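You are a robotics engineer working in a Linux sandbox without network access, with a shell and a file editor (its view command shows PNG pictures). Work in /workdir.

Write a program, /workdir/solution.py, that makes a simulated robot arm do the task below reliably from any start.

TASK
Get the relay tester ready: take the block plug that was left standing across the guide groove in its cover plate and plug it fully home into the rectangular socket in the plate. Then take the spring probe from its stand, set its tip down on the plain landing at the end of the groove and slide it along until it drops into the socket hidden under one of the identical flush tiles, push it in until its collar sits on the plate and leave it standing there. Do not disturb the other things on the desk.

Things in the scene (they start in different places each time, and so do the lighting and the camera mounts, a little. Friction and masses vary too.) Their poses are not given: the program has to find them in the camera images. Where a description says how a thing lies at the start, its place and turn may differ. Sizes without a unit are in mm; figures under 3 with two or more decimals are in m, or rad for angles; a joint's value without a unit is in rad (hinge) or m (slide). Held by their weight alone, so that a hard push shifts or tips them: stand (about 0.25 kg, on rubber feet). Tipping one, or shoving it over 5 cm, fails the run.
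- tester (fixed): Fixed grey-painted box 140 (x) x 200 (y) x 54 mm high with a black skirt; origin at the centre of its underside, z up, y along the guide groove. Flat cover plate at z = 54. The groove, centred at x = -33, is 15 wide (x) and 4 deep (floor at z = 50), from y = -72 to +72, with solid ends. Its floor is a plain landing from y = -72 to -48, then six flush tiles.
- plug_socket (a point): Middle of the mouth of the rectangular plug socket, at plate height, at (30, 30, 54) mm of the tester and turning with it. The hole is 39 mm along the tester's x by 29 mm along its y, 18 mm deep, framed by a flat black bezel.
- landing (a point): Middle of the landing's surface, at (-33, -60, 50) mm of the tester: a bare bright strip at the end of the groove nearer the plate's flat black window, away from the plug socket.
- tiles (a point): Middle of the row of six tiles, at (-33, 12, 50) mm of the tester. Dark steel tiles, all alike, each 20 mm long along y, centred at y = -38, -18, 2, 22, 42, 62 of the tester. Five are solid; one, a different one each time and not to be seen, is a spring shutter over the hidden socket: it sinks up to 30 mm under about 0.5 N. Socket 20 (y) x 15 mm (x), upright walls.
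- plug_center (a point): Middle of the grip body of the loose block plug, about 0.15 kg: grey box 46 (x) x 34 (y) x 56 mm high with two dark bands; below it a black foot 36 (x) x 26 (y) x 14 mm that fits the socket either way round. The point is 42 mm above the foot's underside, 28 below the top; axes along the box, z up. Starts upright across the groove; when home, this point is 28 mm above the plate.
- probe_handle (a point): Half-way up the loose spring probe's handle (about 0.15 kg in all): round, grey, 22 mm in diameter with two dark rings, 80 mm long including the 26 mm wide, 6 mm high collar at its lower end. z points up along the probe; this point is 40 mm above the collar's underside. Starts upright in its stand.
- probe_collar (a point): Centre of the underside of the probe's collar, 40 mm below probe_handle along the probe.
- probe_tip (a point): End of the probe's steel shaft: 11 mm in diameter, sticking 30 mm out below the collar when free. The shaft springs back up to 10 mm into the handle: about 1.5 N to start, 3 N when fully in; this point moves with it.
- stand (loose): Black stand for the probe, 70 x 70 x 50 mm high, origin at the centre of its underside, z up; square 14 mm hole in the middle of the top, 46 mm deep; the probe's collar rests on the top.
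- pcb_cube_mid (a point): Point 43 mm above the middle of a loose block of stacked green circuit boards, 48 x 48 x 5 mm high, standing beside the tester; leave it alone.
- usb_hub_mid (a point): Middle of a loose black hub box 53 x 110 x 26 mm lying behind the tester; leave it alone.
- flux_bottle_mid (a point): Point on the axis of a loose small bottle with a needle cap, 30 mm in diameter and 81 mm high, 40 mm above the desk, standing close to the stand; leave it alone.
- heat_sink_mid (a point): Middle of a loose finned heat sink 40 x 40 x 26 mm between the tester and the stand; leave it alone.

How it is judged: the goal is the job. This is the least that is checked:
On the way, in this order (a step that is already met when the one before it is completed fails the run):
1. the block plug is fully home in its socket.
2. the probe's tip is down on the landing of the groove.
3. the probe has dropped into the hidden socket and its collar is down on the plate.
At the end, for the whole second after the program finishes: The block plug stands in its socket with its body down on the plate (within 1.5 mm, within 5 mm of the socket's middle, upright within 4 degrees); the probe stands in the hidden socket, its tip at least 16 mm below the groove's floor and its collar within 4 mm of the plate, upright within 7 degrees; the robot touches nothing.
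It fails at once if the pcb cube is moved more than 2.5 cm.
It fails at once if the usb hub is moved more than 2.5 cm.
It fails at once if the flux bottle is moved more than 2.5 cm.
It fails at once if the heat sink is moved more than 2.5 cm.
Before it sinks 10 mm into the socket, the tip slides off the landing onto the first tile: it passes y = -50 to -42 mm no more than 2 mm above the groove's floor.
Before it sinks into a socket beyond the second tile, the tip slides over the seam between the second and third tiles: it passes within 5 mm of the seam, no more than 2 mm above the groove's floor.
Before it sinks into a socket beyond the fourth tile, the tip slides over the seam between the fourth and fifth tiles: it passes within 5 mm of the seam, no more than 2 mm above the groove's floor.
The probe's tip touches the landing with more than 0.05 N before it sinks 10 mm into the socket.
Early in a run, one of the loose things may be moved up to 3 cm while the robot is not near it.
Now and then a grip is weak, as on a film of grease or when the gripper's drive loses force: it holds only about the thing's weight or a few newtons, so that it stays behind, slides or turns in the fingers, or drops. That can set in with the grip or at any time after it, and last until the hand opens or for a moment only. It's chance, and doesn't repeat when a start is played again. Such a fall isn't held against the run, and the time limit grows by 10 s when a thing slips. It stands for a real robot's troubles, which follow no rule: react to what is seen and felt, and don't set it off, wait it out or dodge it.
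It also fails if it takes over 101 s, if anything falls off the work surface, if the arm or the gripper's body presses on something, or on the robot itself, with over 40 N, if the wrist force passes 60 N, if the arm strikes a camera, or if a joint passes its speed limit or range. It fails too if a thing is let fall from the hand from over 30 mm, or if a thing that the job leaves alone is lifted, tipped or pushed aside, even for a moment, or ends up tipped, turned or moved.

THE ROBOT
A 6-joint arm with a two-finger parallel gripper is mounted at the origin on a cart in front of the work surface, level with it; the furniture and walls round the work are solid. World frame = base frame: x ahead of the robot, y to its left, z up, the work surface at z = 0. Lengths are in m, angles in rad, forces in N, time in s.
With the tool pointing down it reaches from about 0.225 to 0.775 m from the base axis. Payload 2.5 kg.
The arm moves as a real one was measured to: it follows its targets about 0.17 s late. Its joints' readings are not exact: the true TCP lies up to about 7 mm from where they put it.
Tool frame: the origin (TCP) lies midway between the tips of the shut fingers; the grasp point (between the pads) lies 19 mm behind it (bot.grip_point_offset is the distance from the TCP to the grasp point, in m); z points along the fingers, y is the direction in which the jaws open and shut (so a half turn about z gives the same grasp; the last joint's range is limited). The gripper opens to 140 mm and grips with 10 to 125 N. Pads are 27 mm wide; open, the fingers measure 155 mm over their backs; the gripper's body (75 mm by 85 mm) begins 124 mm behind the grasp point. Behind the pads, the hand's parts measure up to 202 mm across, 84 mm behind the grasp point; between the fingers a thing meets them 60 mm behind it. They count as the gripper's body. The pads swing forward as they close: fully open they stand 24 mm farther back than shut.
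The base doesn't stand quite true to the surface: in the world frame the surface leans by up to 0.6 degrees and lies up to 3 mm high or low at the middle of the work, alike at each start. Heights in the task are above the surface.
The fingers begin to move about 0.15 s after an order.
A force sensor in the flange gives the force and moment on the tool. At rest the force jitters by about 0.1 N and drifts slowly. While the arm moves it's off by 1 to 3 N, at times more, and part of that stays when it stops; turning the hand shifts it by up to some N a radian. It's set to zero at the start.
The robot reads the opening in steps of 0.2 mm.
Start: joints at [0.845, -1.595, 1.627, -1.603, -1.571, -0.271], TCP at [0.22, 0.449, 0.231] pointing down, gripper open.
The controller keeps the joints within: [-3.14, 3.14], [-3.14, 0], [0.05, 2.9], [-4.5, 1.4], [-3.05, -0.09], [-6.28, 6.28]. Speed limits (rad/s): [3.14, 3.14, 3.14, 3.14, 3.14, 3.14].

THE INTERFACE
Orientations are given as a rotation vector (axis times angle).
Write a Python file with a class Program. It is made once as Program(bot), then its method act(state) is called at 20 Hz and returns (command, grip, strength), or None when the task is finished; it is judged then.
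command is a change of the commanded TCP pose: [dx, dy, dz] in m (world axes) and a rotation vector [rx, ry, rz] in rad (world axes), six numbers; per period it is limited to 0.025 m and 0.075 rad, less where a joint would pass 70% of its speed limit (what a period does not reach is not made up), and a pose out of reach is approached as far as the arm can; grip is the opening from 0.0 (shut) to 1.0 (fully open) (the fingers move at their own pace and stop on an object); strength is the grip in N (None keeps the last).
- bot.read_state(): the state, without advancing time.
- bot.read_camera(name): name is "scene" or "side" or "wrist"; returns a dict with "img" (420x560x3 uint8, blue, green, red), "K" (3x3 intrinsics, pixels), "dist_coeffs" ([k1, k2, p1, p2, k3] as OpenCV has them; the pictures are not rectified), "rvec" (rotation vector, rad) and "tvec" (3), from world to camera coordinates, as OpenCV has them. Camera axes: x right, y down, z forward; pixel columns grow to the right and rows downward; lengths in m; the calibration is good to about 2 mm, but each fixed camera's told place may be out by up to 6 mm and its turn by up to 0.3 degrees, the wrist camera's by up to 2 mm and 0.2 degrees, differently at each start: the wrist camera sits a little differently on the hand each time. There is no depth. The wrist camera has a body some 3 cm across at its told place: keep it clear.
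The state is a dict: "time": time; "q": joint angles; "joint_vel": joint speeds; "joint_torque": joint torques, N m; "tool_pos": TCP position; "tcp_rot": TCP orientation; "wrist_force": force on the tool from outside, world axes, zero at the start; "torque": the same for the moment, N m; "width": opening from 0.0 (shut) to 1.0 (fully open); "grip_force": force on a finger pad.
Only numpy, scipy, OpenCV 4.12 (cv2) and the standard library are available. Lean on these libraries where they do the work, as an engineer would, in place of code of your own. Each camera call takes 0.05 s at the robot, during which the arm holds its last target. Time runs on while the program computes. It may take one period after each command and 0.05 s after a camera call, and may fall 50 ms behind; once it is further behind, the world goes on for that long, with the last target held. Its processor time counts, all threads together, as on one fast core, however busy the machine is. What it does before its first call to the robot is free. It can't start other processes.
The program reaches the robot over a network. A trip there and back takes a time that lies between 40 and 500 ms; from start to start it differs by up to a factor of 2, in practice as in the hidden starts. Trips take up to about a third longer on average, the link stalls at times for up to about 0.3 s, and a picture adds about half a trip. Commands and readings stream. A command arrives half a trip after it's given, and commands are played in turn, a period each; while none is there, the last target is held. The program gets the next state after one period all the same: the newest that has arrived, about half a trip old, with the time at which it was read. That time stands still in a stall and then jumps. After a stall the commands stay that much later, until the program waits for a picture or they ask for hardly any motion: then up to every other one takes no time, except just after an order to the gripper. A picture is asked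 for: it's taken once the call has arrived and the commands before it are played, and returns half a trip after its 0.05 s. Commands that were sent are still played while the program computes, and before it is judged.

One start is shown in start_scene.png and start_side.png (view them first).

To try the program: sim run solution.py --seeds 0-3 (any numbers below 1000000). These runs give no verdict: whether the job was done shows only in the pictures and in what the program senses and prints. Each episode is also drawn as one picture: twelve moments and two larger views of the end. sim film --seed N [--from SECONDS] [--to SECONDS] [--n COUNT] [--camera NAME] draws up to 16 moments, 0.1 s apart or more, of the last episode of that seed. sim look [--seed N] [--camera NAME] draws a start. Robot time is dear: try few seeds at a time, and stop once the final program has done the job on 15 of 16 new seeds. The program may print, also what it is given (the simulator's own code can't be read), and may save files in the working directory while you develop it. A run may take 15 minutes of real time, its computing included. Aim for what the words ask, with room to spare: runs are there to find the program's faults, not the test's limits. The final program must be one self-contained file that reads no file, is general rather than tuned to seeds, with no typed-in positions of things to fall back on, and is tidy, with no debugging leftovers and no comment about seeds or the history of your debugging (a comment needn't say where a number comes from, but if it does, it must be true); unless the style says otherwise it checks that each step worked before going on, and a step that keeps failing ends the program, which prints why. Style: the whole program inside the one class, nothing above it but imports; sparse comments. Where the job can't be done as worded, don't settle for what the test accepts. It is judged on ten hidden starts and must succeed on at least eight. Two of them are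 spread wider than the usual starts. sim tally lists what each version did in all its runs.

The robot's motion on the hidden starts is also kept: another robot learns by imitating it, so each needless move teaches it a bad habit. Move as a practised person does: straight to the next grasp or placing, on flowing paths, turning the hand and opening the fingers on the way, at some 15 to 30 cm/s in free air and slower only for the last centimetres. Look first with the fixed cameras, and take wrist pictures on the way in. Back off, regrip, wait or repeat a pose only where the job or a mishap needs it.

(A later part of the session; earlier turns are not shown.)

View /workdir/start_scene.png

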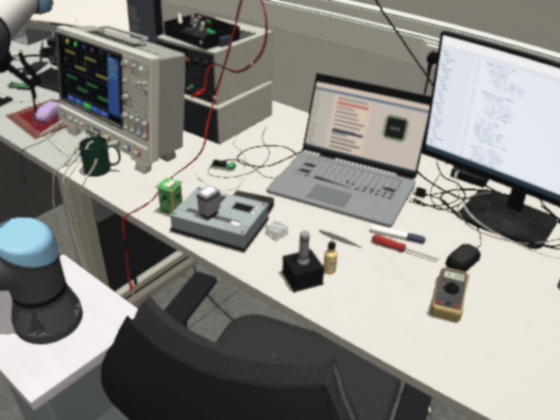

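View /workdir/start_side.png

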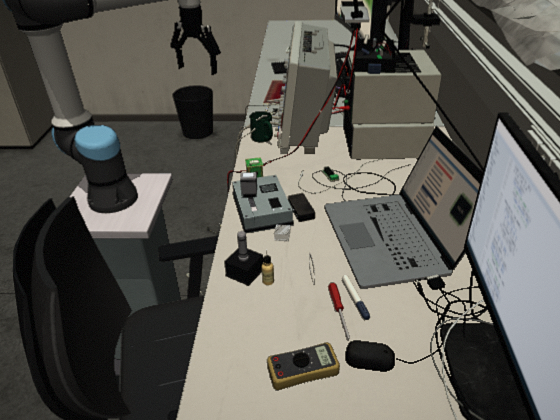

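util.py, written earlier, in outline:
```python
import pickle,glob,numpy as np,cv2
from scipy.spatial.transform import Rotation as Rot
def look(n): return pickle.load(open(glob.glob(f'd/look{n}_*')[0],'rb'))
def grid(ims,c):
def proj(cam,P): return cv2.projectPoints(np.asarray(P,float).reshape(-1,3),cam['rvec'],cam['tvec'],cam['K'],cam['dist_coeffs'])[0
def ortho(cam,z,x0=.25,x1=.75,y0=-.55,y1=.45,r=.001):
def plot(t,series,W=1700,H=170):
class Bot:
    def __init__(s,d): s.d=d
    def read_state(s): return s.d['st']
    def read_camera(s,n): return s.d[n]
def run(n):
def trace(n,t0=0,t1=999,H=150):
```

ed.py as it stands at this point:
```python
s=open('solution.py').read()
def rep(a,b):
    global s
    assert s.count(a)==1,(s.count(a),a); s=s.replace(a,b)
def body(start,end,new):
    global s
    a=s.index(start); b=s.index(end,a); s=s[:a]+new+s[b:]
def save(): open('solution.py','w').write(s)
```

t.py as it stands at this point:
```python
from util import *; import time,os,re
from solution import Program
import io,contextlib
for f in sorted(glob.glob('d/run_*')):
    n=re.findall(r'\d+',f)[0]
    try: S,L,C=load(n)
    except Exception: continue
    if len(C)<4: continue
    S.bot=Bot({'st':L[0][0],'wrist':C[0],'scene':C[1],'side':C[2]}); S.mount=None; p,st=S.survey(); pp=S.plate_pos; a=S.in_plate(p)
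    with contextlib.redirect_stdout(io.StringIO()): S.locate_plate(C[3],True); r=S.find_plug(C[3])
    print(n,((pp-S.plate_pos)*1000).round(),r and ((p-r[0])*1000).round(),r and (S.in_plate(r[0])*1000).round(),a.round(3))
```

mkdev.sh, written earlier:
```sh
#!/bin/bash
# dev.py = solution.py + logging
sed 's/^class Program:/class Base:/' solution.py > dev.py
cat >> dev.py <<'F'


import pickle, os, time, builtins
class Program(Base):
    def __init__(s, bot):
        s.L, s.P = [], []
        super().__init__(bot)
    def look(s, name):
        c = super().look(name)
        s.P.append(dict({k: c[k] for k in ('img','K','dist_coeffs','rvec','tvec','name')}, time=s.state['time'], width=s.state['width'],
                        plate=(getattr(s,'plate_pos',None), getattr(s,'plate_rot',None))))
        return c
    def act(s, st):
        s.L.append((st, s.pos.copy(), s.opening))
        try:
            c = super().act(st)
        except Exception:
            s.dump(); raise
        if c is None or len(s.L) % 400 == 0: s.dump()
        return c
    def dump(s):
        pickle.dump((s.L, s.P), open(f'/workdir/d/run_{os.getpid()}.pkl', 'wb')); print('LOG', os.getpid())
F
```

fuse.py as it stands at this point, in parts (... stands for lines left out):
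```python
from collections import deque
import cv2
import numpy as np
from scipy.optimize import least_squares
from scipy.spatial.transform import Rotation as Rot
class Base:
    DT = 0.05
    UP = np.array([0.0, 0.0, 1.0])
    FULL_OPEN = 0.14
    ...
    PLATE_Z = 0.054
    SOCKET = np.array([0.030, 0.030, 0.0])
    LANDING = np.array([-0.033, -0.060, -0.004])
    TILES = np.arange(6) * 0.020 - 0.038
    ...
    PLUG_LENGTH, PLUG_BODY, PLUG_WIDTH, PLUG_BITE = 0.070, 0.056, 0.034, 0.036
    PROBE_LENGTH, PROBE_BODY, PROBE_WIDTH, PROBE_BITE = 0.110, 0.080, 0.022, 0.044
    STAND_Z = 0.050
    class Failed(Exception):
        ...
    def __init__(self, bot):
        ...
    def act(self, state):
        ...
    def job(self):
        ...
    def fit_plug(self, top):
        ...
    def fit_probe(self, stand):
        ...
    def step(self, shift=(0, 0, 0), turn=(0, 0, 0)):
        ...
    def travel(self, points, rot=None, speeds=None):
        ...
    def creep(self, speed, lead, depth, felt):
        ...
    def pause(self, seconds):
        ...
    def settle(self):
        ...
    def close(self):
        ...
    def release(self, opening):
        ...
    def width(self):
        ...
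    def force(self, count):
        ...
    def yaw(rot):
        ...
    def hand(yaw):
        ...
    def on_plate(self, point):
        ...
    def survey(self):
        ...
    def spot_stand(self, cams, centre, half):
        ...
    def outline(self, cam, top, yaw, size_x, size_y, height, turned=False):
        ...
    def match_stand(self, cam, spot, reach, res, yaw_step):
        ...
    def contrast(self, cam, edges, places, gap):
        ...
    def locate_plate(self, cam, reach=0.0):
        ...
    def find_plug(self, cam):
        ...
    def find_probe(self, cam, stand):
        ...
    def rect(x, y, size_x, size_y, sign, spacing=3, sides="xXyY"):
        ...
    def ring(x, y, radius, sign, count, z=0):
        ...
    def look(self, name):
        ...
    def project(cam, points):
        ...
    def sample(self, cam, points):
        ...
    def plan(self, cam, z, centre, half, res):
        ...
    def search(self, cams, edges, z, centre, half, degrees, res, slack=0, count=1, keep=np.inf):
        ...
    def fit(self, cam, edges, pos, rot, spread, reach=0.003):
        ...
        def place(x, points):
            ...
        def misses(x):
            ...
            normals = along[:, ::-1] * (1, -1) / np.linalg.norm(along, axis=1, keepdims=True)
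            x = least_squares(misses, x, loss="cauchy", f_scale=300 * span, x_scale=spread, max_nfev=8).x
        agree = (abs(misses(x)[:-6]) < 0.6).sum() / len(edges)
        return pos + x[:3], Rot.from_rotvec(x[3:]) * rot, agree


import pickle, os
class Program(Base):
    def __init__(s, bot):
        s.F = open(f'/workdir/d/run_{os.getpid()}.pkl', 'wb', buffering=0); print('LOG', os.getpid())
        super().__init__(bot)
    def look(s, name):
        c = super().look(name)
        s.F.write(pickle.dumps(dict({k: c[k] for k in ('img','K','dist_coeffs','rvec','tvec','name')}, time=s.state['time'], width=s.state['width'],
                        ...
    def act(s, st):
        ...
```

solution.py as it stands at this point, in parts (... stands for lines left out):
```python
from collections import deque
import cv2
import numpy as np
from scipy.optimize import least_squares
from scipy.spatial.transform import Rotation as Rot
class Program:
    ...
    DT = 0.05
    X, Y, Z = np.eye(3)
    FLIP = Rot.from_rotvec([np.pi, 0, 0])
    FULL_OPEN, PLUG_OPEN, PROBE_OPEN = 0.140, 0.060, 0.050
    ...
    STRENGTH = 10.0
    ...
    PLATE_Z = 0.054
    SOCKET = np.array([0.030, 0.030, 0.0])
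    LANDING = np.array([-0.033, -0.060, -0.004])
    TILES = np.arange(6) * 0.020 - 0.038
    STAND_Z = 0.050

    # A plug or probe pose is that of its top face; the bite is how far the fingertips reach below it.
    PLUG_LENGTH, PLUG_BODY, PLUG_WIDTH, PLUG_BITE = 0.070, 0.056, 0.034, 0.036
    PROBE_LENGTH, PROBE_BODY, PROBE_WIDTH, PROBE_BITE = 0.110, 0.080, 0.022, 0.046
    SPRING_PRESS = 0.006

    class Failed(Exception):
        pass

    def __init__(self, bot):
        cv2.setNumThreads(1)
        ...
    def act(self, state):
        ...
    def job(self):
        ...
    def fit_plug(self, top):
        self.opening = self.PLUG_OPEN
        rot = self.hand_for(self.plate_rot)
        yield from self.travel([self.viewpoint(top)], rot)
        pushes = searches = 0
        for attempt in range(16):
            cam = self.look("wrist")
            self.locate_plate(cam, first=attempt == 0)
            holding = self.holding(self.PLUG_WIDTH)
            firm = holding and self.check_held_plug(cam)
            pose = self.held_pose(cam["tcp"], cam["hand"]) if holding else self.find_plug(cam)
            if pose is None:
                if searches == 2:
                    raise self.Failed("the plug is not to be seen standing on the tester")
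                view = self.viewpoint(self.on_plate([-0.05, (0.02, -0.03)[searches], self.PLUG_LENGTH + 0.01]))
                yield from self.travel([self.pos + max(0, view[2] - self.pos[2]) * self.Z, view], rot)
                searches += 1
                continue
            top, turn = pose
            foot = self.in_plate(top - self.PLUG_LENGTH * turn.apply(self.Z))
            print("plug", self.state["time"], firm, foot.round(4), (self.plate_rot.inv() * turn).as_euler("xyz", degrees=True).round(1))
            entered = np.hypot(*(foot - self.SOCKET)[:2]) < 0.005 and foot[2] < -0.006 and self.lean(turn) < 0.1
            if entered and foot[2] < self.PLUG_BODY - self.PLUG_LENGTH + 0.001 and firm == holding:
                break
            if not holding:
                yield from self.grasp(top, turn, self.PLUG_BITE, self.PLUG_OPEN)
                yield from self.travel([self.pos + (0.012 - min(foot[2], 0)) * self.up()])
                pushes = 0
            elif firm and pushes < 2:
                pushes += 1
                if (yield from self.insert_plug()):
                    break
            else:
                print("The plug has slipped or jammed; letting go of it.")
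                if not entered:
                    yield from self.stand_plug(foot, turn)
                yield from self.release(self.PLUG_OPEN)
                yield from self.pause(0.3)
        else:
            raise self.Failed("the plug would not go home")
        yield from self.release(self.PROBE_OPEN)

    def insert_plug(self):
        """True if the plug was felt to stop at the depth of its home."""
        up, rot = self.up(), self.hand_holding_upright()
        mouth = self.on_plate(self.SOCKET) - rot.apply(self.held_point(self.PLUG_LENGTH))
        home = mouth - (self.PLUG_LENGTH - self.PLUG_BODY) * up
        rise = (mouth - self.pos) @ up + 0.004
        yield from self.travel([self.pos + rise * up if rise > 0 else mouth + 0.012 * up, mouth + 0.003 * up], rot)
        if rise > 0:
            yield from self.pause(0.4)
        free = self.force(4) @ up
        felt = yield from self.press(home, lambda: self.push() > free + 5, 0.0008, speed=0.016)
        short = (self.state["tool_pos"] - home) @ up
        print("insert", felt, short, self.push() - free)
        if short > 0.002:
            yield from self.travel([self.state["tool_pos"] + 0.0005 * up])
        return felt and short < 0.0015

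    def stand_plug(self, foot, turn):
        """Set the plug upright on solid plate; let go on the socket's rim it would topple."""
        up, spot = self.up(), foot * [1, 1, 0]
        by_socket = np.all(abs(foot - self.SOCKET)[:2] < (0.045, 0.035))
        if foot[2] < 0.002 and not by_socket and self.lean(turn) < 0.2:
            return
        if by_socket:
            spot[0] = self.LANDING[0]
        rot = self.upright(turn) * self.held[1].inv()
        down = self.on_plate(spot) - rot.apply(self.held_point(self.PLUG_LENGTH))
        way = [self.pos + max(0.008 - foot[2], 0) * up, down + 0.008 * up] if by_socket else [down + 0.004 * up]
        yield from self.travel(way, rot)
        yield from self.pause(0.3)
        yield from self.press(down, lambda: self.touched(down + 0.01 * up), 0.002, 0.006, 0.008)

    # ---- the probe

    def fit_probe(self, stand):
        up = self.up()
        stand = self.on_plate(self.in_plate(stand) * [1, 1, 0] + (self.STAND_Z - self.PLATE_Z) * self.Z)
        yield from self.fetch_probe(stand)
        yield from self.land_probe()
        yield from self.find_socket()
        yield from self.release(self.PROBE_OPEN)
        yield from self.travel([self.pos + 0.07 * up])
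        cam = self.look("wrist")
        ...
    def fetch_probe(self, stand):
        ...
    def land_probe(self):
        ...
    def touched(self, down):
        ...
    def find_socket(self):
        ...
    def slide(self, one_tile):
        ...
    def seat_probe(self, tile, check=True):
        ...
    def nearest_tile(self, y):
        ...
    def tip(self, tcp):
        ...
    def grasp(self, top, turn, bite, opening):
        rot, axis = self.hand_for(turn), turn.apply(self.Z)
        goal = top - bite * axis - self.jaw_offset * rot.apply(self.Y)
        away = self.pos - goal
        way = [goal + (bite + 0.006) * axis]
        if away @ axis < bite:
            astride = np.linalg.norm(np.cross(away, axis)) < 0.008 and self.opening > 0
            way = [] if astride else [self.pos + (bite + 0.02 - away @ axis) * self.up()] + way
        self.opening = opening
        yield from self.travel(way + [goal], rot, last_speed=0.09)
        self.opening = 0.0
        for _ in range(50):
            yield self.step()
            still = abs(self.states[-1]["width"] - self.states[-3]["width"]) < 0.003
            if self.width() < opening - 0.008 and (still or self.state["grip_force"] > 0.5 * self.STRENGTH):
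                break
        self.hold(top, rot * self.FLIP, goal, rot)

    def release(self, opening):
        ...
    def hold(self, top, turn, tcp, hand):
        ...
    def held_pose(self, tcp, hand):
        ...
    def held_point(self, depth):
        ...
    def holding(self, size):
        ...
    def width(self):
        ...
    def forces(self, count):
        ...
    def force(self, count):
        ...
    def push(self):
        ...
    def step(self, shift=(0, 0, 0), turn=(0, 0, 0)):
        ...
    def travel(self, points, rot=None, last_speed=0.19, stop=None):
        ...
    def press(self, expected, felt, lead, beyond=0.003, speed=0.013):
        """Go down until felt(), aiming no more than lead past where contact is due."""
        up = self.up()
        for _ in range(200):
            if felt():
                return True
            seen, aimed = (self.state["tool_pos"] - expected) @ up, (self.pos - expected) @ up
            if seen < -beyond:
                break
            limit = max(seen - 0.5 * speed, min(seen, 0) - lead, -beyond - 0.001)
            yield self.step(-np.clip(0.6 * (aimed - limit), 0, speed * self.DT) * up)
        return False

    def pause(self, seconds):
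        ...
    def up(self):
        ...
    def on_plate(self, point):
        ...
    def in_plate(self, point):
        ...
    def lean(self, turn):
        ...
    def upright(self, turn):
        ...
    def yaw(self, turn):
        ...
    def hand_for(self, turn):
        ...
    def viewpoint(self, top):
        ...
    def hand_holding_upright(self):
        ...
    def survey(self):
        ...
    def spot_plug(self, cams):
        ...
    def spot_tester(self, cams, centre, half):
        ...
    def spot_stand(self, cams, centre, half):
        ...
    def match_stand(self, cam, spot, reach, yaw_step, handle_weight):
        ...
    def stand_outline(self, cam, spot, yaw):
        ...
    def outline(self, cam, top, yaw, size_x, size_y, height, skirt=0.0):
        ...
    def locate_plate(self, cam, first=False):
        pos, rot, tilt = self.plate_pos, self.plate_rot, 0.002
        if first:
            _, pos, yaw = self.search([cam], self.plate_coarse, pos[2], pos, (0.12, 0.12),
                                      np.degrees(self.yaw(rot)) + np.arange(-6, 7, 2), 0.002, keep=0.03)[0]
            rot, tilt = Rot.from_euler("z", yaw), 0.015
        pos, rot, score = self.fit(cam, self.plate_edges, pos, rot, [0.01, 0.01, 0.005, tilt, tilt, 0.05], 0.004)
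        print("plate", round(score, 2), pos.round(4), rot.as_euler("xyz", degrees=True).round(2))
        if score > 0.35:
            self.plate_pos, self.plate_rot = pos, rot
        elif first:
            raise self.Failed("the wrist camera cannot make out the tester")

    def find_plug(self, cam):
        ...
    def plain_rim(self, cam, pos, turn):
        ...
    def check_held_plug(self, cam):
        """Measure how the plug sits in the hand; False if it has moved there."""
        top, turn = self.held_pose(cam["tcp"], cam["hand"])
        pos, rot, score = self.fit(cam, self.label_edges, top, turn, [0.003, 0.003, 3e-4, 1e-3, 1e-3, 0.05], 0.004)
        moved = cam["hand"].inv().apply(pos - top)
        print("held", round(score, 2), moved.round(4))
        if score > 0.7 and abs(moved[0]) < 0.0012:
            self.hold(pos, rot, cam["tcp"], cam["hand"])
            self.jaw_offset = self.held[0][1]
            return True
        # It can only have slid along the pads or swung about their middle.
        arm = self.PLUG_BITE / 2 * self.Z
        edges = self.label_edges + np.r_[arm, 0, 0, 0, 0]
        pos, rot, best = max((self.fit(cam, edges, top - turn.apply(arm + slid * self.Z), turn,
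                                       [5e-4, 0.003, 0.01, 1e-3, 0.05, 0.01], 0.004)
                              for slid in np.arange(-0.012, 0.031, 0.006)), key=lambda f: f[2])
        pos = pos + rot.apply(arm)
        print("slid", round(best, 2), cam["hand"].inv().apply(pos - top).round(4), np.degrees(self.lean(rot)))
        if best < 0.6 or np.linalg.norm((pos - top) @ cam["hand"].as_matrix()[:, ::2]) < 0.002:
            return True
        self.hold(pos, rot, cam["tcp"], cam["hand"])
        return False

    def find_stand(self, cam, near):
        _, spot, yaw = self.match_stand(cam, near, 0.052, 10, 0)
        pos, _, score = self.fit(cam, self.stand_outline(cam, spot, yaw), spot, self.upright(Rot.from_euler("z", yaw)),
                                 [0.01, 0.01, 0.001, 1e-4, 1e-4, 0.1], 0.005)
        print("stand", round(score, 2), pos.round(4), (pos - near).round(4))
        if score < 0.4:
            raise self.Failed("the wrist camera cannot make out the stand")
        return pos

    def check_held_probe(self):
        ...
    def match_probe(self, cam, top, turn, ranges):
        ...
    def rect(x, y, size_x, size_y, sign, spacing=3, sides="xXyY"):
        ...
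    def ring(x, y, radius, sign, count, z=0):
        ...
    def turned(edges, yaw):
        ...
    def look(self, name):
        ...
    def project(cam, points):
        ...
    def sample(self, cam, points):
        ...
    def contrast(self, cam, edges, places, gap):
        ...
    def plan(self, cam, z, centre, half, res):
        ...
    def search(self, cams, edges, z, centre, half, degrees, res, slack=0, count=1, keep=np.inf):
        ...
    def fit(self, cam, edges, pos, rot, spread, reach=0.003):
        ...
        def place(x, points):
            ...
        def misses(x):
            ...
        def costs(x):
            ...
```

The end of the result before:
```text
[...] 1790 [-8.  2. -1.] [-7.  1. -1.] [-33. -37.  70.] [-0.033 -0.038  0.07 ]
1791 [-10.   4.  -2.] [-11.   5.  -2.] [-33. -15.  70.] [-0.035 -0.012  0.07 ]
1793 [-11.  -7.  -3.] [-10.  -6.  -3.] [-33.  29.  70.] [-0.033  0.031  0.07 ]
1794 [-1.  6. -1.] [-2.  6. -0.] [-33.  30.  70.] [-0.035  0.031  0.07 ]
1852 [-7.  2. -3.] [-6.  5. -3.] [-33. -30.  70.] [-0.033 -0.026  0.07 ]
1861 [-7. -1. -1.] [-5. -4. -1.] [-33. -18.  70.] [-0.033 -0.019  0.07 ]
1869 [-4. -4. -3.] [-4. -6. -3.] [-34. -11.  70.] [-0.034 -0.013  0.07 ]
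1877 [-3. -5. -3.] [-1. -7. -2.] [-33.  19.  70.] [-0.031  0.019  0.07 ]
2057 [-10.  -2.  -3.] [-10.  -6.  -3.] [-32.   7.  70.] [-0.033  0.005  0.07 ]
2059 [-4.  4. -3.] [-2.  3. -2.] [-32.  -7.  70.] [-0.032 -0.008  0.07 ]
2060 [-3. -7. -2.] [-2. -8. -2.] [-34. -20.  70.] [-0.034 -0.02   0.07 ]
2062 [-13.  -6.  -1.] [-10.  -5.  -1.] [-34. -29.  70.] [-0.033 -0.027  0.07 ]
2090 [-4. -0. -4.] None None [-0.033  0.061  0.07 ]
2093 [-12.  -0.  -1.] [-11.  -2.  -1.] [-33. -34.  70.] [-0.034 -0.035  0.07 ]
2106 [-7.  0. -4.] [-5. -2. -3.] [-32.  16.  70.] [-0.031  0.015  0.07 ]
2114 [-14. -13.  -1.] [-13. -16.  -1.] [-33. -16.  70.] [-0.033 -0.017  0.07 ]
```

```bash
cd /workdir; sed -i 's/0.002, keep=0.03)/0.002, keep=0.04)/' solution.py; ./mkdev.sh; cat > mkfault.py <<'E'
import sys
# usage: out phase:delay_steps:periods ...
out,*specs=sys.argv[1:]
s=open('dev.py').read().replace('class Program(Base)','class Dev(Base)')
s+='''
class Program(Dev):
    SPECS=%r
    def __init__(s,bot):
        s.k=0; s.arm={}; super().__init__(bot)
        for ph,d,n in s.SPECS:
            def wrap(f,ph=ph,d=d,n=n):
                def g(*a,**k):
                    s.arm.setdefault((ph,d),(s.k+d,n)); return f(*a,**k)
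                return g
            setattr(s,ph,wrap(getattr(s,ph)))
    def act(s,st):
        c=super().act(st); s.k+=1
        for k0,n in s.arm.values():
            if c is not None and k0<=s.k<k0+n:
                if s.k==k0: s.w=st['width']; print('INJECT',st['time'])
                return c[0],s.w+.006,c[2]
        return c
'''%[(a,int(b),int(c)) for a,b,c in (x.split(':') for x in specs)]
open(out,'w').write(s)
E
python3 mkfault.py f1.py insert_plug:4:1 slide:25:1; python3 mkfault.py f2.py insert_plug:9:4 land_probe:3:1
(sim run f1.py --seeds 21,24; sim run f2.py --seeds 1,19) > o.txt; grep -v '^ *plate\|stand ' o.txt | cut -c1-140
```

```text
seed 21: ran (37.88 s, 1.0 s of it while the program computed)
  peaks (forces smoothed over 0.04 s; joint_speed as a share of its limit): {'wrist_N': 35.55, 'joint_speed': 0.22}
  printed:
    LOG 2296
    plug 4.7917 False [-0.032   0.0427  0.    ] [ 0.1 -0.   7.5]
    held 0.9 [-0.0001  0.0017  0.0001]
    plug 7.1833 True [-0.0319  0.0408  0.0073] [0.1 0.  7.9]
    INJECT 7.7833
    insert True 0.02533237305082491 5.853457036269421
    held 0.29 [-0.0009 -0.0005 -0.    ]
    slid 0.89 [ 0.0021 -0.0002  0.0072] 7.324542699579765
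    plug 9.0333 False [0.0201 0.0303 0.0027] [-0.4  7.3 -0. ]
    The plug has slipped or jammed; letting go of it.
    plug 12.4333 False [-0.0338  0.0304 -0.    ] [-0.1  0.  -0.2]
    held 1.0 [ 0.0003 -0.      0.    ]
    plug 14.15 True [-0.0339  0.0303  0.0076] [-0.1  0.1  0. ]
    insert True 4.977739054816514e-05 9.70596029368854
    probe 0.75 0.76 [ 0.     -0.0002  0.    ] [0. 0. 0.]
    touch True 0.00023881216774391406
    INJECT 27.7583
    drop 0.018174948580443443 0.024357437133789 2.2652681305558247 [ 4.82927342e-01 -2.39759963e-04  5.79055900e-01]
    seat True -0.00018569170071308115
    final 0.68183076 [-0.03282399  0.02000009  0.07999823] 0.0008856272485144315
    Done: the plug is home and the probe stands in the hidden socket.
seed 24: stopped at 9.22 s: the force at the wrist passed 60 N (9.22 s, 0.78 s of it while the program computed)
  peaks (forces smoothed over 0.04 s; joint_speed as a share of its limit): {'wrist_N': 60.64, 'joint_speed': 0.24}
  printed:
    LOG 2297
    plug 4.7417 False [-0.0327 -0.0157  0.    ] [ 0.1 -0.  -6. ]
    held 1.0 [ 0.0002 -0.0001  0.    ]
    plug 7.3 True [-0.0325 -0.0156  0.0074] [ 0.1  0.  -5.8]
    INJECT 7.9667
    insert True 0.02572007822690813 10.835389394054648
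seed 21 drawn, picture: /workdir/pics/film_42_21.png
seed 24 drawn, picture: /workdir/pics/film_42_24.png
2 run
seed 1: ran (48.0 s, 1.3 s of it while the program computed)
  peaks (forces smoothed over 0.04 s; joint_speed as a share of its limit): {'wrist_N': 36.75, 'joint_speed': 0.22}
  printed:
    LOG 2330
    plug 4.2417 False [-0.0337  0.0143  0.    ] [ 0.  -0.   4.3]
    held 0.97 [ 0.0003  0.0001 -0.0001]
    plug 6.625 True [-0.0334  0.014   0.0073] [0.  0.1 3.8]
    INJECT 7.475
    insert True 0.025543866577676832 7.125636319359275
    held 0.68 [ 0.0009 -0.0004  0.0002]
    slid 0.9 [-0.0005 -0.0002  0.0036] 0.4460706815300066
    plug 8.475 False [0.025  0.0291 0.0054] [0.1 0.4 0.2]
    The plug has slipped or jammed; letting go of it.
    plug 11.7833 False [-0.0359  0.0284  0.    ] [-0.1  0.   0.9]
    held 0.95 [ 0.0001  0.     -0.0001]
    plug 13.4417 True [-0.0358  0.0284  0.0071] [-0.1  0.1  0.2]
    insert True 0.0024809144345537817 6.457781348119851
    held 0.98 [ 0.0007 -0.      0.0001]
    plug 16.6083 True [ 0.0309  0.0299 -0.012 ] [ 0.  -0.1  0.8]
    insert True 0.0017953004742027553 7.049727856777107
    held 0.97 [-0.0004 -0.      0.0001]
    plug 19.35 True [ 0.0313  0.0296 -0.0128] [-0.1 -0.3  0.2]
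    The plug has slipped or jammed; letting go of it.
    plug 20.6083 False [ 0.0304  0.0295 -0.014 ] [-0.1  0.1  0.4]
    probe 0.74 0.74 [ 0.0009 -0.      0.    ] [0.   0.43 0.  ]
    INJECT 31.2583
    touch True 0.00678948368517979
    probe -0.17 0.66 [-0.      0.      0.0064] [0. 0. 0.]
    touch True 0.0005637290833807027
    drop 0.037434976847363535 0.0436071153430858 2.4922144237067196 [-0.58342211  0.19212624  1.21976415]
    seat True 0.0003249231064320286
    final 0.6161935 [-0.03300317  0.04075     0.08000143] 0.000923391796211608
    Done: the plug is home and the probe stands in the hidden socket.
seed 19: ran (17.27 s, 1.65 s of it while the program computed)
  peaks (forces smoothed over 0.04 s; joint_speed as a share of its limit): {'wrist_N': 57.86, 'joint_speed': 0.22}
  printed:
    LOG 2331
    plug 4.3417 False [-0.0339 -0.0289 -0.    ] [ 0.1 -0.   0.7]
    held 1.0 [-0.0006  0.0005 -0.0001]
    plug 6.5917 True [-0.0338 -0.03    0.0067] [0.2 0.  0.9]
    INJECT 7.35
    insert True 0.025598632523749932 8.0790902348939
    held 0.58 [0.0002 0.0002 0.0001]
    slid 0.81 [-0.0031 -0.0006  0.0109] 7.353856699890599
    plug 8.4 False [0.0342 0.0298 0.0003] [ 2.  -7.1 -0.8]
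    The plug has slipped or jammed; letting go of it.
    Giving up: the plug is not to be seen standing on the tester
seed 1 drawn, picture: /workdir/pics/film_44_1.png
seed 19 drawn, picture: /workdir/pics/film_44_19.png
2 run
```

```bash
cd /workdir; sim film --seed 19 --from 7 --to 13 --n 16 --camera wrist; python3 - <<'E'
from util import *
cv2.imwrite('a.png',np.vstack([trace(2331,6,14),trace(2330,6,22)]))
g=lambda im:(255*(im/255.)**.6).astype(np.uint8)
z=lambda n,k,x=235,y=180: g(cv2.resize(run(n)[1][k]['img'][y:y+120,x:x+90],None,fx=4,fy=4,interpolation=cv2.INTER_CUBIC))
cv2.imwrite('b.png',grid([z(2331,4),z(2331,5),z(2296,5),z(2330,4),z(2330,5),z(2330,6),z(2330,7),z(2330,8)],4))
E
ls -t pics | head -1
```

View /workdir/a.png

View /workdir/b.png

```text
picture: /workdir/pics/part_0_19.png
part_0_19.png
```

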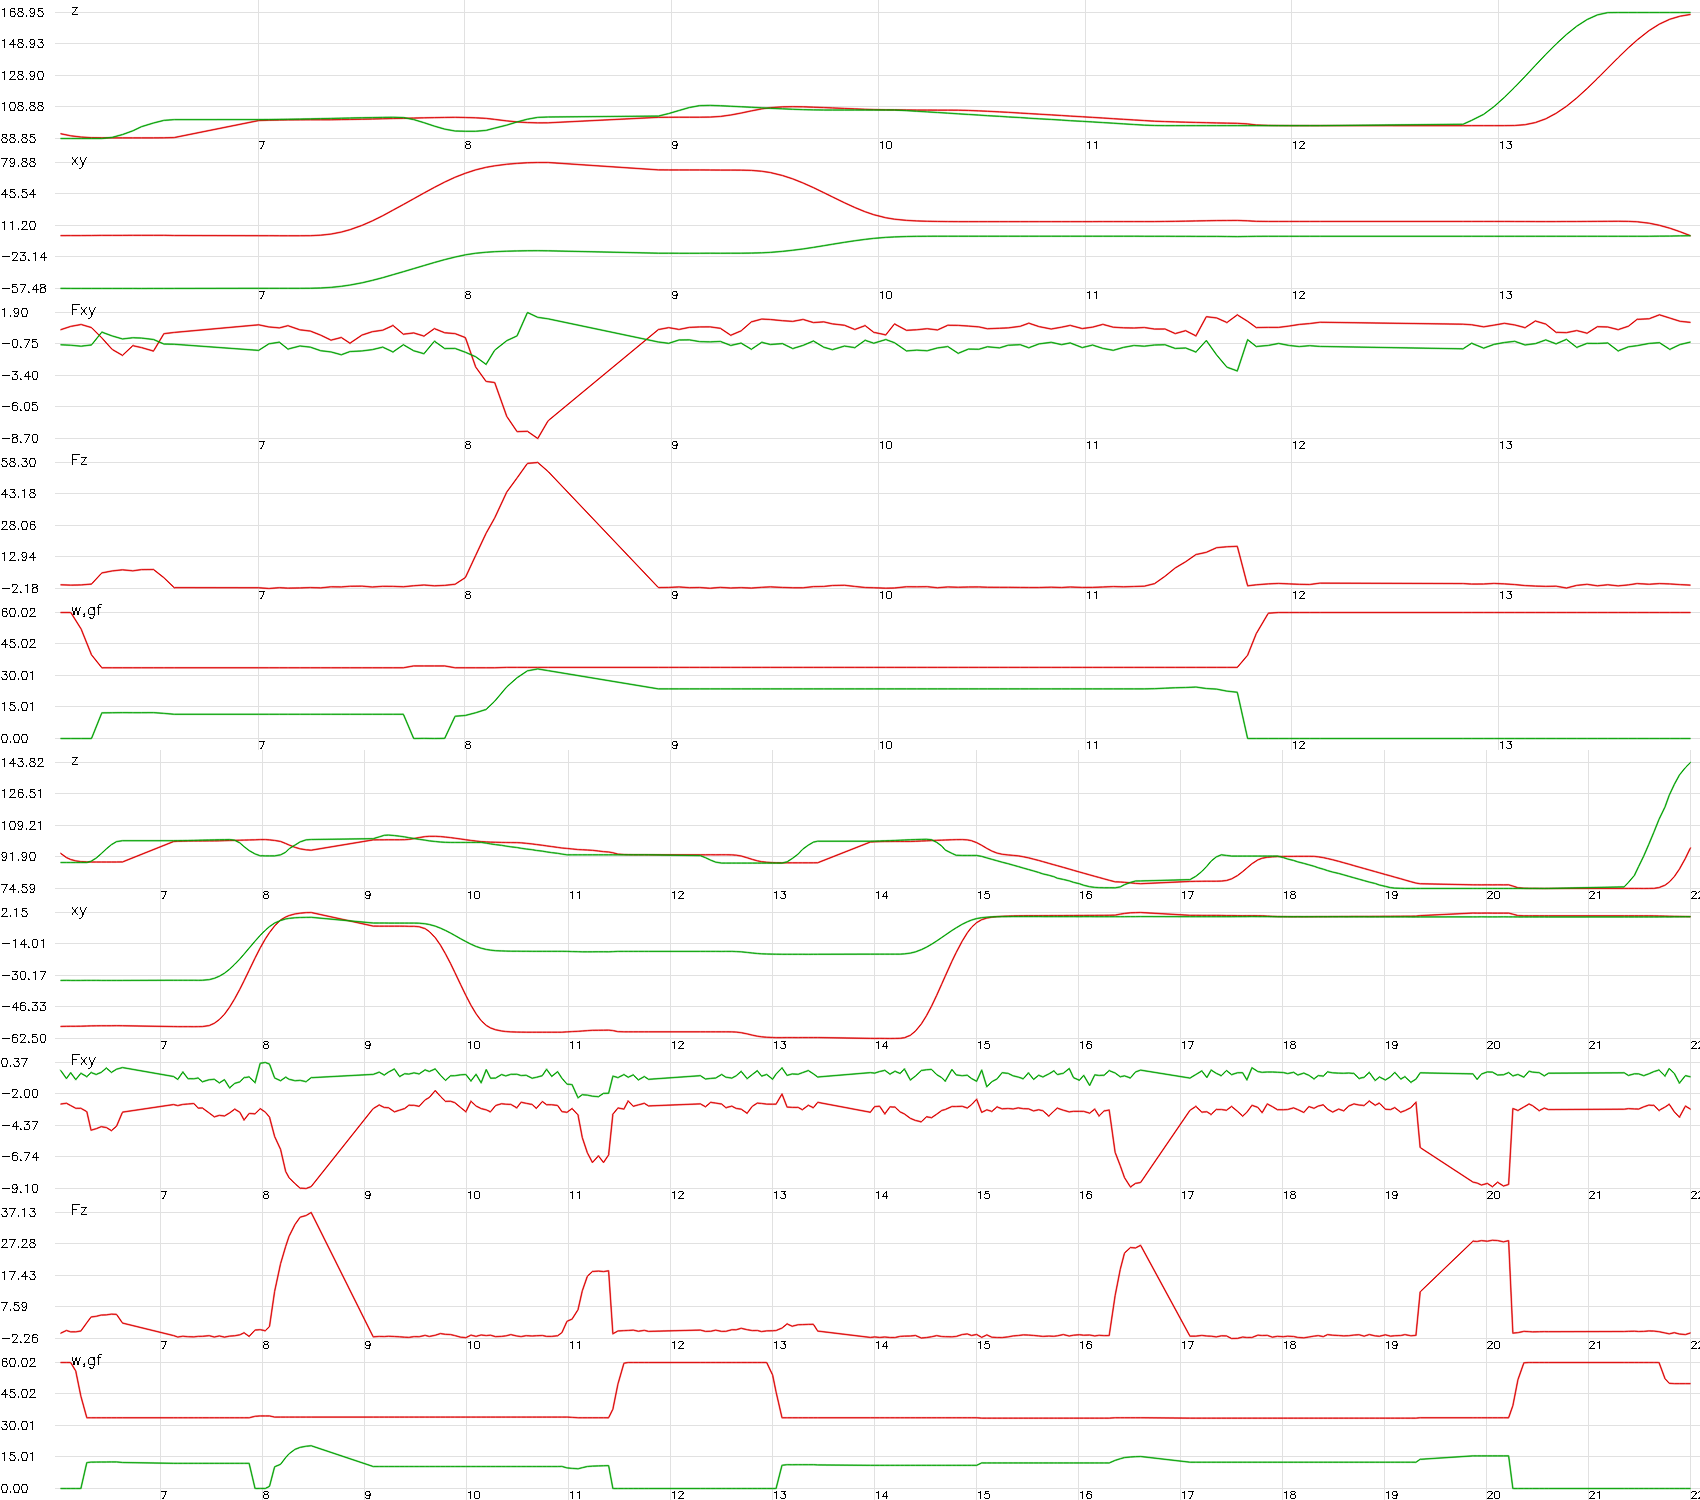

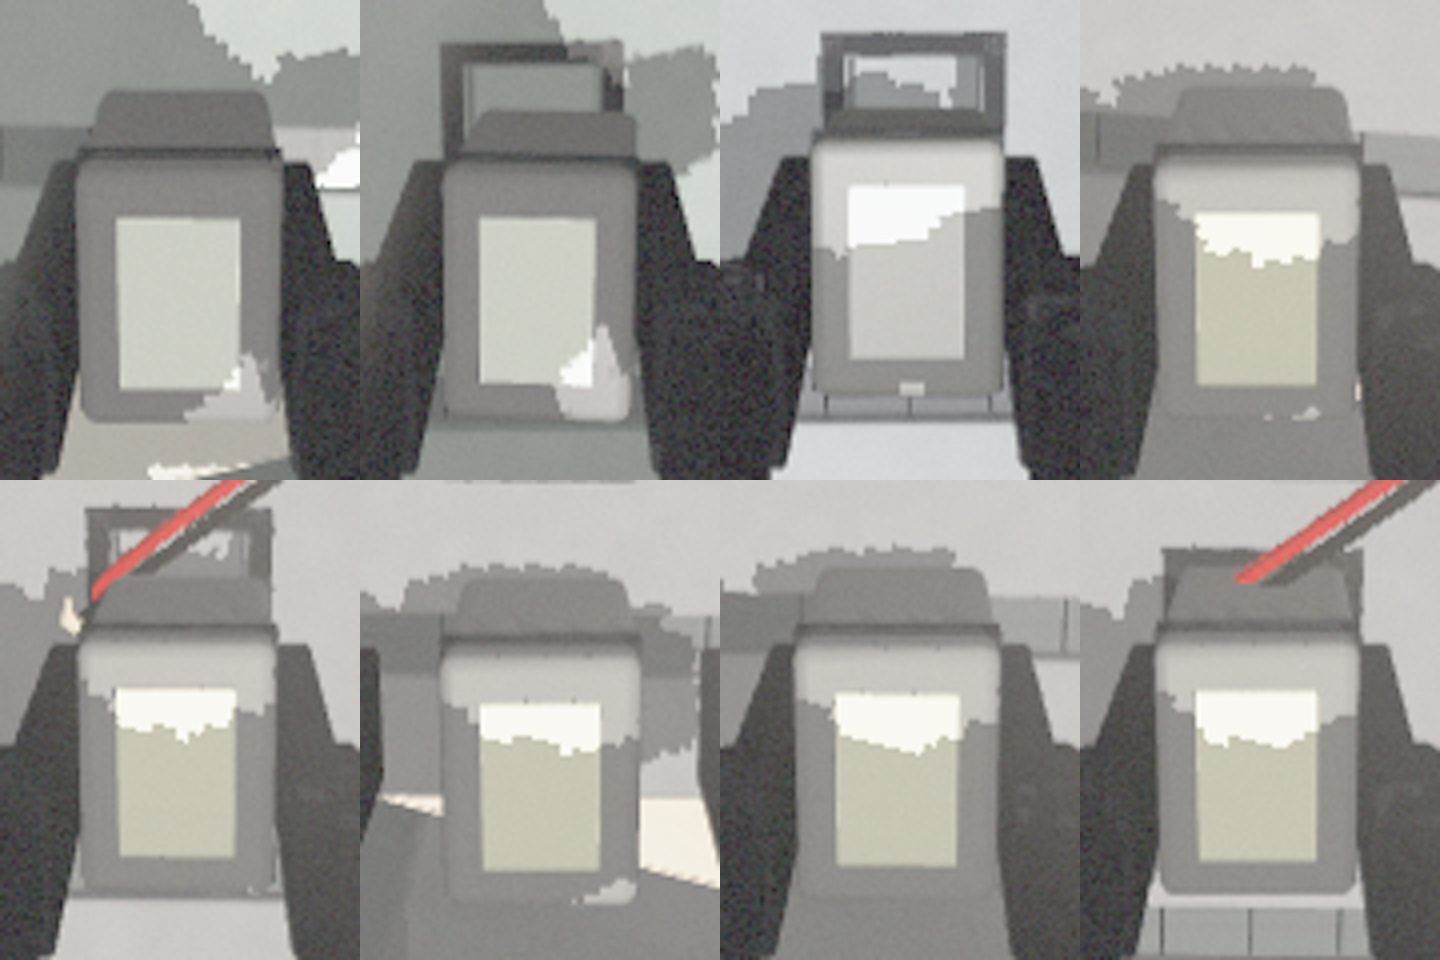

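```bash
cd /workdir; awk '/^seed/{p=($2=="1:")} p' o.txt | grep -E 'plate|plug|insert'; python3 - <<'E'
from util import *
L,P=run(2330)
for s,c,o in L:
    if 6.1<s['time']<6.5 or 12.8<s['time']<13.3 or 16.2<s['time']<16.6 or 19.2<s['time']<20.3: print('%.2f'%s['time'],s['tool_pos']*1000,c*1000,s['wrist_force'].round(1),round(s['grip_force'],1),round(s['width']*140,1),np.degrees(Rot.from_rotvec(s['tcp_rot']).apply([0,0,-1])[:2]))
E
```

View /workdir/pics/part_0_19.png

```text
    plate 0.9 [0.4744 0.0891 0.0555] [-0.6  -0.81 15.73]
    plug 4.2417 False [-0.0337  0.0143  0.    ] [ 0.  -0.   4.3]
    plate 0.82 [0.4742 0.0892 0.0555] [-0.61 -0.86 15.73]
    plug 6.625 True [-0.0334  0.014   0.0073] [0.  0.1 3.8]
    insert True 0.025543866577676832 7.125636319359275
    plate 0.64 [0.4744 0.0894 0.0552] [-0.64 -0.94 15.65]
    plug 8.475 False [0.025  0.0291 0.0054] [0.1 0.4 0.2]
    The plug has slipped or jammed; letting go of it.
    plate 0.8 [0.4744 0.0893 0.0555] [-0.64 -1.   15.74]
    plug 11.7833 False [-0.0359  0.0284  0.    ] [-0.1  0.   0.9]
    plate 0.84 [0.4743 0.0893 0.0556] [-0.63 -1.03 15.75]
    plug 13.4417 True [-0.0358  0.0284  0.0071] [-0.1  0.1  0.2]
    insert True 0.0024809144345537817 6.457781348119851
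    plate 0.65 [0.4744 0.0894 0.0552] [-0.65 -1.05 15.71]
    plug 16.6083 True [ 0.0309  0.0299 -0.012 ] [ 0.  -0.1  0.8]
    insert True 0.0017953004742027553 7.049727856777107
    plate 0.63 [0.4742 0.0895 0.0551] [-0.67 -1.04 15.66]
    plug 19.35 True [ 0.0313  0.0296 -0.0128] [-0.1 -0.3  0.2]
    The plug has slipped or jammed; letting go of it.
    plate 0.66 [0.4744 0.0895 0.0553] [-0.69 -1.04 15.63]
    plug 20.6083 False [ 0.0304  0.0295 -0.014 ] [-0.1  0.1  0.4]
    plate 0.76 [0.474  0.0883 0.0554] [-0.72 -0.98 15.79]
    plate 0.85 [0.4739 0.0886 0.0551] [-0.73 -0.95 15.68]
    plate 0.79 [0.4743 0.0896 0.0562] [-0.69 -0.99 15.71]
    Done: the plug is home and the probe stands in the hidden socket.
6.12 [437.3596  93.8927  90.5206] [437.4692  93.8979  88.8413] [-2.9 -0.4 -0.2] 0.0 60.0 [-0.9244  0.3567]
6.17 [437.37    93.8918  89.7428] [437.4692  93.8979  88.8413] [-3.1 -0.9 -0.2] 0.0 55.9 [-0.9264  0.3568]
6.22 [437.409   93.8966  89.3399] [437.4692  93.8979  88.8413] [-3.1 -0.4  0.1] 0.0 43.9 [-0.9334  0.3561]
6.28 [437.5151  93.9047  89.1628] [437.4692  93.8979  88.8413] [-3.3 -0.7  2.7] 12.3 33.7 [-0.9528  0.3557]
6.32 [437.5683  93.9113  89.1409] [437.4578  93.9023  89.5327] [-4.7 -0.4  4.5] 12.6 33.7 [-0.9637  0.3574]
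6.37 [437.5952  93.9058  89.1345] [437.4284  93.9134  91.309 ] [-4.6 -0.5  4.7] 12.6 33.7 [-0.9725  0.3595]
6.42 [437.6184  93.8985  89.1312] [437.3886  93.9285  93.7233] [-4.5 -0.4  5.1] 12.6 33.7 [-0.9779  0.36  ]
6.47 [437.624   93.9032  89.1221] [437.3455  93.9448  96.3288] [-4.5 -0.1  5.1] 12.6 33.7 [-0.98    0.3602]
12.85 [432.2708 107.7047  89.7869] [431.4525 107.3057  88.5607] [-2.7 -0.3  0.2] 0.0 60.0 [-1.2019  0.399 ]
12.89 [431.951  107.5589  89.3195] [431.4525 107.3057  88.5607] [-2.7 -0.7 -0.1] 0.0 60.0 [-1.1671  0.4042]
12.94 [431.7341 107.4514  88.981 ] [431.4525 107.3057  88.5607] [-2.8 -0.5  0.1] 0.0 60.0 [-1.1433  0.4086]
13.00 [431.5943 107.3775  88.7796] [431.4525 107.3057  88.5607] [-2.8 -0.9  0.2] 0.0 54.0 [-1.13    0.4115]
13.03 [431.5468 107.3557  88.7072] [431.4525 107.3057  88.5607] [-2.8 -0.5  0.2] 0.0 46.0 [-1.1259  0.412 ]
13.09 [431.5297 107.3331  88.6597] [431.4525 107.3057  88.5607] [-2. -0.  1.] 11.0 33.7 [-1.1258  0.4134]
13.14 [431.5624 107.3168  88.6848] [431.4388 107.3099  89.2521] [-3.  -0.6  2.3] 11.3 33.7 [-1.1333  0.4145]
13.19 [431.5663 107.3115  88.6744] [431.4035 107.3207  91.0283] [-3.  -0.5  1.6] 11.3 33.7 [-1.1346  0.4146]
13.25 [431.5538 107.3154  88.6721] [431.3554 107.3354  93.4425] [-3.  -0.5  2. ] 11.3 33.7 [-1.134   0.4132]
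13.29 [431.5616 107.32    88.6797] [431.3036 107.3512  96.0478] [-3.2 -0.4  2.1] 11.3 33.7 [-1.1361  0.4133]
16.25 [494.3061 126.6059  79.8746] [494.516  126.5816  74.991 ] [-3.3 -0.6 -1.4] 12.2 33.5 [-1.1476  0.3076]
16.30 [494.32   126.5998  79.104 ] [494.5165 126.5815  74.9674] [-3.2 -0.2 -1.4] 12.2 33.5 [-1.1483  0.3076]
16.36 [494.3925 126.589   78.2308] [494.5167 126.5814  74.958 ] [-6.4 -0.4 11.1] 13.4 33.7 [-1.1559  0.3084]
16.41 [494.9131 126.5967  78.1287] [494.4982 126.5829  75.4787] [-7.4 -0.7 19.3] 14.2 33.7 [-1.2542  0.3102]
16.45 [495.2702 126.5985  77.986 ] [494.4562 126.5861  76.6569] [-8.3 -0.6 24.5] 14.7 33.7 [-1.3236  0.3109]
16.51 [495.5756 126.6211  77.7037] [494.4113 126.5896  77.917 ] [-9.  -0.8 26.2] 15.0 33.7 [-1.3862  0.3102]
16.56 [495.6726 126.6324  77.3953] [494.384  126.5917  78.6831] [-8.7 -0.3 26. ] 15.1 33.7 [-1.4061  0.3084]
19.26 [493.86  126.475  78.328] [494.0439 126.463   74.6014] [-3.  -1.1 -1.4] 12.5 33.5 [-1.1755  0.3441]
19.31 [493.8741 126.4749  77.5437] [494.0441 126.463   74.5944] [-2.6 -0.9 -1.3] 12.5 33.5 [-1.1755  0.3441]
19.35 [494.1427 126.4677  77.1876] [494.0441 126.4629  74.5916] [-6.  -0.4 12.3] 13.9 33.7 [-1.2222  0.3454]
19.87 [495.4482 126.517   76.5955] [494.0441 126.4629  74.5916] [-8.6 -0.5 28.1] 15.5 33.7 [-1.48    0.3454]
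19.91 [495.4278 126.5172  76.5818] [494.0441 126.4629  74.5916] [-8.7 -0.9 28.1] 15.5 33.7 [-1.4772  0.3453]
19.95 [495.416  126.5233  76.5749] [494.0441 126.4629  74.5916] [-8.8 -0.5 28.3] 15.5 33.7 [-1.4759  0.3453]
20.01 [495.4349 126.5171  76.5932] [494.0441 126.4629  74.5916] [-8.7 -0.3 28.1] 15.5 33.7 [-1.4786  0.3453]
20.06 [495.4216 126.5131  76.5762] [494.0441 126.4629  74.5916] [-9.  -0.4 28.4] 15.5 33.7 [-1.4766  0.346 ]
20.11 [495.4268 126.5172  76.5834] [494.0441 126.4629  74.5916] [-8.6 -0.6 28.3] 15.5 33.7 [-1.4779  0.3453]
20.17 [495.4283 126.5231  76.5788] [494.0441 126.4629  74.5916] [-8.9 -0.6 28. ] 15.5 33.7 [-1.4779  0.3453]
20.22 [495.4268 126.5172  76.5834] [494.0441 126.4629  74.5916] [-8.8 -0.4 28.3] 15.5 33.7 [-1.4779  0.3453]
20.26 [494.8886 126.4972  75.9218] [494.0441 126.4629  74.5916] [-3.1 -0.6 -0.6] 0.0 39.5 [-1.3769  0.3456]
```

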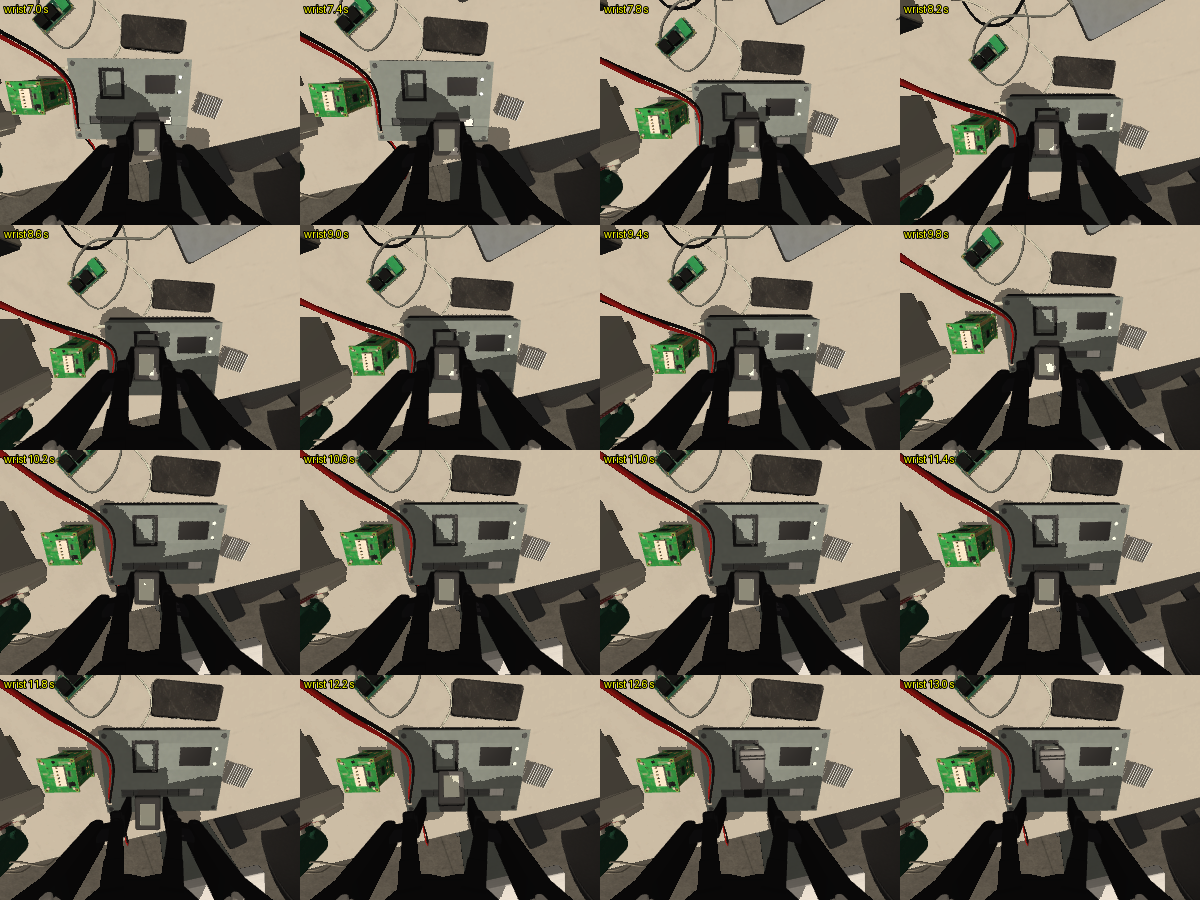

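```bash
cd /workdir; python3 - <<'E'
from ed import *
import ed
body('    def insert_plug','    # ---- the probe','''    def insert_plug(self):
        """True if the plug was felt to stop at the depth of its home."""
        up, rot, free = self.up(), self.hand_holding_upright(), self.free
        mouth = self.on_plate(self.SOCKET) - rot.apply(self.held_point(self.PLUG_LENGTH))
        home = mouth - (self.PLUG_LENGTH - self.PLUG_BODY) * up

        def pressed():
            return ((self.forces(2) - free) @ up).min() > 3.5

        rise = (mouth - self.pos) @ up + 0.003
        if rise > 0:
            yield from self.travel([self.pos + rise * up])
            yield from self.pause(0.3)
        yield self.step()
        yield from self.travel([mouth + self.PLUG_LIFT * up, mouth + 0.005 * up], rot, stop=pressed)
        felt = yield from self.press(home, pressed, 0.0008, speed=0.012)
        short = (self.state["tool_pos"] - home) @ up
        print("insert", felt, short, self.push() - free @ up)
        if short > 0.0015:
            yield from self.travel([self.pos + max(short - (self.pos - home) @ up, 0) * up])
        return felt and short < 0.0015

    def stand_plug(self, foot, turn):
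        """Set the plug down on solid plate; let go on the socket's rim it would topple."""
        up, spot, rot = self.up(), foot * [1, 1, 0], self.rot
        by_socket = np.all(abs(foot - self.SOCKET)[:2] < (0.042, 0.035))
        if by_socket:
            spot[0] = -0.014
        if self.lean(turn) > 0.15:
            rot = self.upright(turn) * self.held[1].inv()
        elif foot[2] < 0.002 and not by_socket:
            return
        down = self.on_plate(spot) - rot.apply(self.held_point(self.PLUG_LENGTH))
        yield from self.travel([self.pos + 0.007 * up, down + 0.008 * up] if by_socket else [down + 0.005 * up], rot)
        yield from self.pause(0.3)
        yield from self.press(down, lambda: self.touched(down + 0.01 * up), 0.002, 0.006, 0.007)

''')
rep("self.pos + (0.012 - min(foot[2], 0))","self.pos + (self.PLUG_LIFT - min(foot[2], 0))")
rep("    SPRING_PRESS = 0.006","    PLUG_LIFT, SPRING_PRESS = 0.008, 0.006")
rep("elif firm and pushes < 2:","elif firm and pushes < 2 and not entered:")
rep('''        self.opening = 0.0
''','''        self.opening, self.free = 0.0, self.force(5)
''')
rep("seen - 0.5 * speed","seen - 0.42 * speed")
body("        # It can only have slid","    def find_stand",'''        arm = self.PLUG_BITE / 2 * self.Z
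        edges = self.label_edges + np.r_[arm, 0, 0, 0, 0]
        pos, rot, best = max((self.fit(cam, edges, top - turn.apply(arm + slid * self.Z), turn,
                                       [0.003, 0.003, 0.01, 1e-3, 0.06, 0.01], 0.004)
                              for slid in np.arange(-0.012, 0.031, 0.006)), key=lambda f: f[2])
        pos = pos + rot.apply(arm)
        print("slid", round(best, 2), cam["hand"].inv().apply(pos - top).round(4), np.degrees(self.lean(rot)))
        if best < max(0.6, score + 0.1) and abs(moved[0]) < 0.0012:
            return True
        self.hold(pos, rot, cam["tcp"], cam["hand"])
        return False

''')
rep("if score > 0.7 and abs(moved[0]) < 0.0012:","if score > 0.8 and abs(moved[0]) < 0.0012:")
save()
E
cat > t.py <<'E'
from util import *; import time
def setheld(S,L,C,k0,top):
    idx=[i for i in range(1,len(L)) if L[i][2]==0 and L[i-1][2]>0 and L[i][0]['time']>C[k0]['time']][0]
    rot=Rot.from_rotvec(L[idx+8][0]['tcp_rot']); S.hold(top,rot*S.FLIP,L[idx][1],rot)
for n,ks in ((1481,(4,5)),(1869,(4,5)),(2331,(4,5)),(2296,(4,5)),(2330,(4,5))):
    print('==',n); S,L,C=load(n);S.plate_pos,S.plate_rot=C[3]['plate'];S.locate_plate(C[3],True); top,turn=S.find_plug(C[3])
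    setheld(S,L,C,3,top)
    for k in ks:
        r=S.check_held_plug(C[k]); p,q=S.held_pose(C[k]['tcp'],C[k]['hand']); print(r,'foot',S.in_plate(p-q.apply([0,0,.07])),(S.plate_rot.inv()*q).as_euler('xyz',degrees=True))
E
python3 t.py | grep -v ^plate
```

```text
== 1481
held 0.48 [-0.0001  0.0027  0.    ]
slid 1.0 [0.0006 0.0022 0.0083] 2.43603856472707
False foot [-0.0356  0.0477 -0.0008] [0.4838 2.3875 4.2925]
held 0.79 [-0.0038 -0.0001 -0.0001]
slid 0.98 [-0.0025 -0.0001 -0.0024] 2.124718557381856
False foot [ 0.0374  0.0302 -0.0017] [-0.1483 -2.1195  0.3545]
== 1869
held 1.0 [-0.0002 -0.0003 -0.    ]
True foot [-0.034  -0.0109  0.0072] [-0.0609  0.0626 -8.4463]
held 0.69 [ 0.0024 -0.0003 -0.    ]
slid 1.0 [-0.0002 -0.0001  0.0062] 6.4506183304436835
False foot [ 0.0226  0.0281 -0.0022] [-1.7501  6.2096  0.1253]
== 2331
held 1.0 [-0.0006  0.0005 -0.0001]
True foot [-0.0346 -0.0294  0.0073] [0.1279 0.0033 0.9275]
held 0.58 [0.0002 0.0002 0.0001]
slid 0.94 [-0.0042 -0.0006  0.0105] 4.1521037244826084
False foot [0.0182 0.0272 0.0002] [-1.1789  3.9815 -0.5105]
== 2296
held 0.9 [-0.0001  0.0018  0.0001]
True foot [-0.032  0.041  0.007] [ 0.0681 -0.0124  7.8583]
held 0.29 [-0.0009 -0.0005 -0.    ]
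slid 0.98 [ 0.0012 -0.0001  0.0095] 9.686592170016107
False foot [ 0.0159  0.0301 -0.    ] [-0.6764  9.6632 -0.0443]
== 2330
held 0.97 [ 0.0003  0.0001 -0.0001]
True foot [-0.0335  0.0142  0.0072] [0.0028 0.0336 3.7583]
held 0.68 [ 0.0009 -0.0004  0.0002]
slid 0.97 [-0.0016 -0.0002  0.006 ] 2.1763370161249167
False foot [0.022  0.03   0.0028] [0.6069 2.09   0.4073]
```

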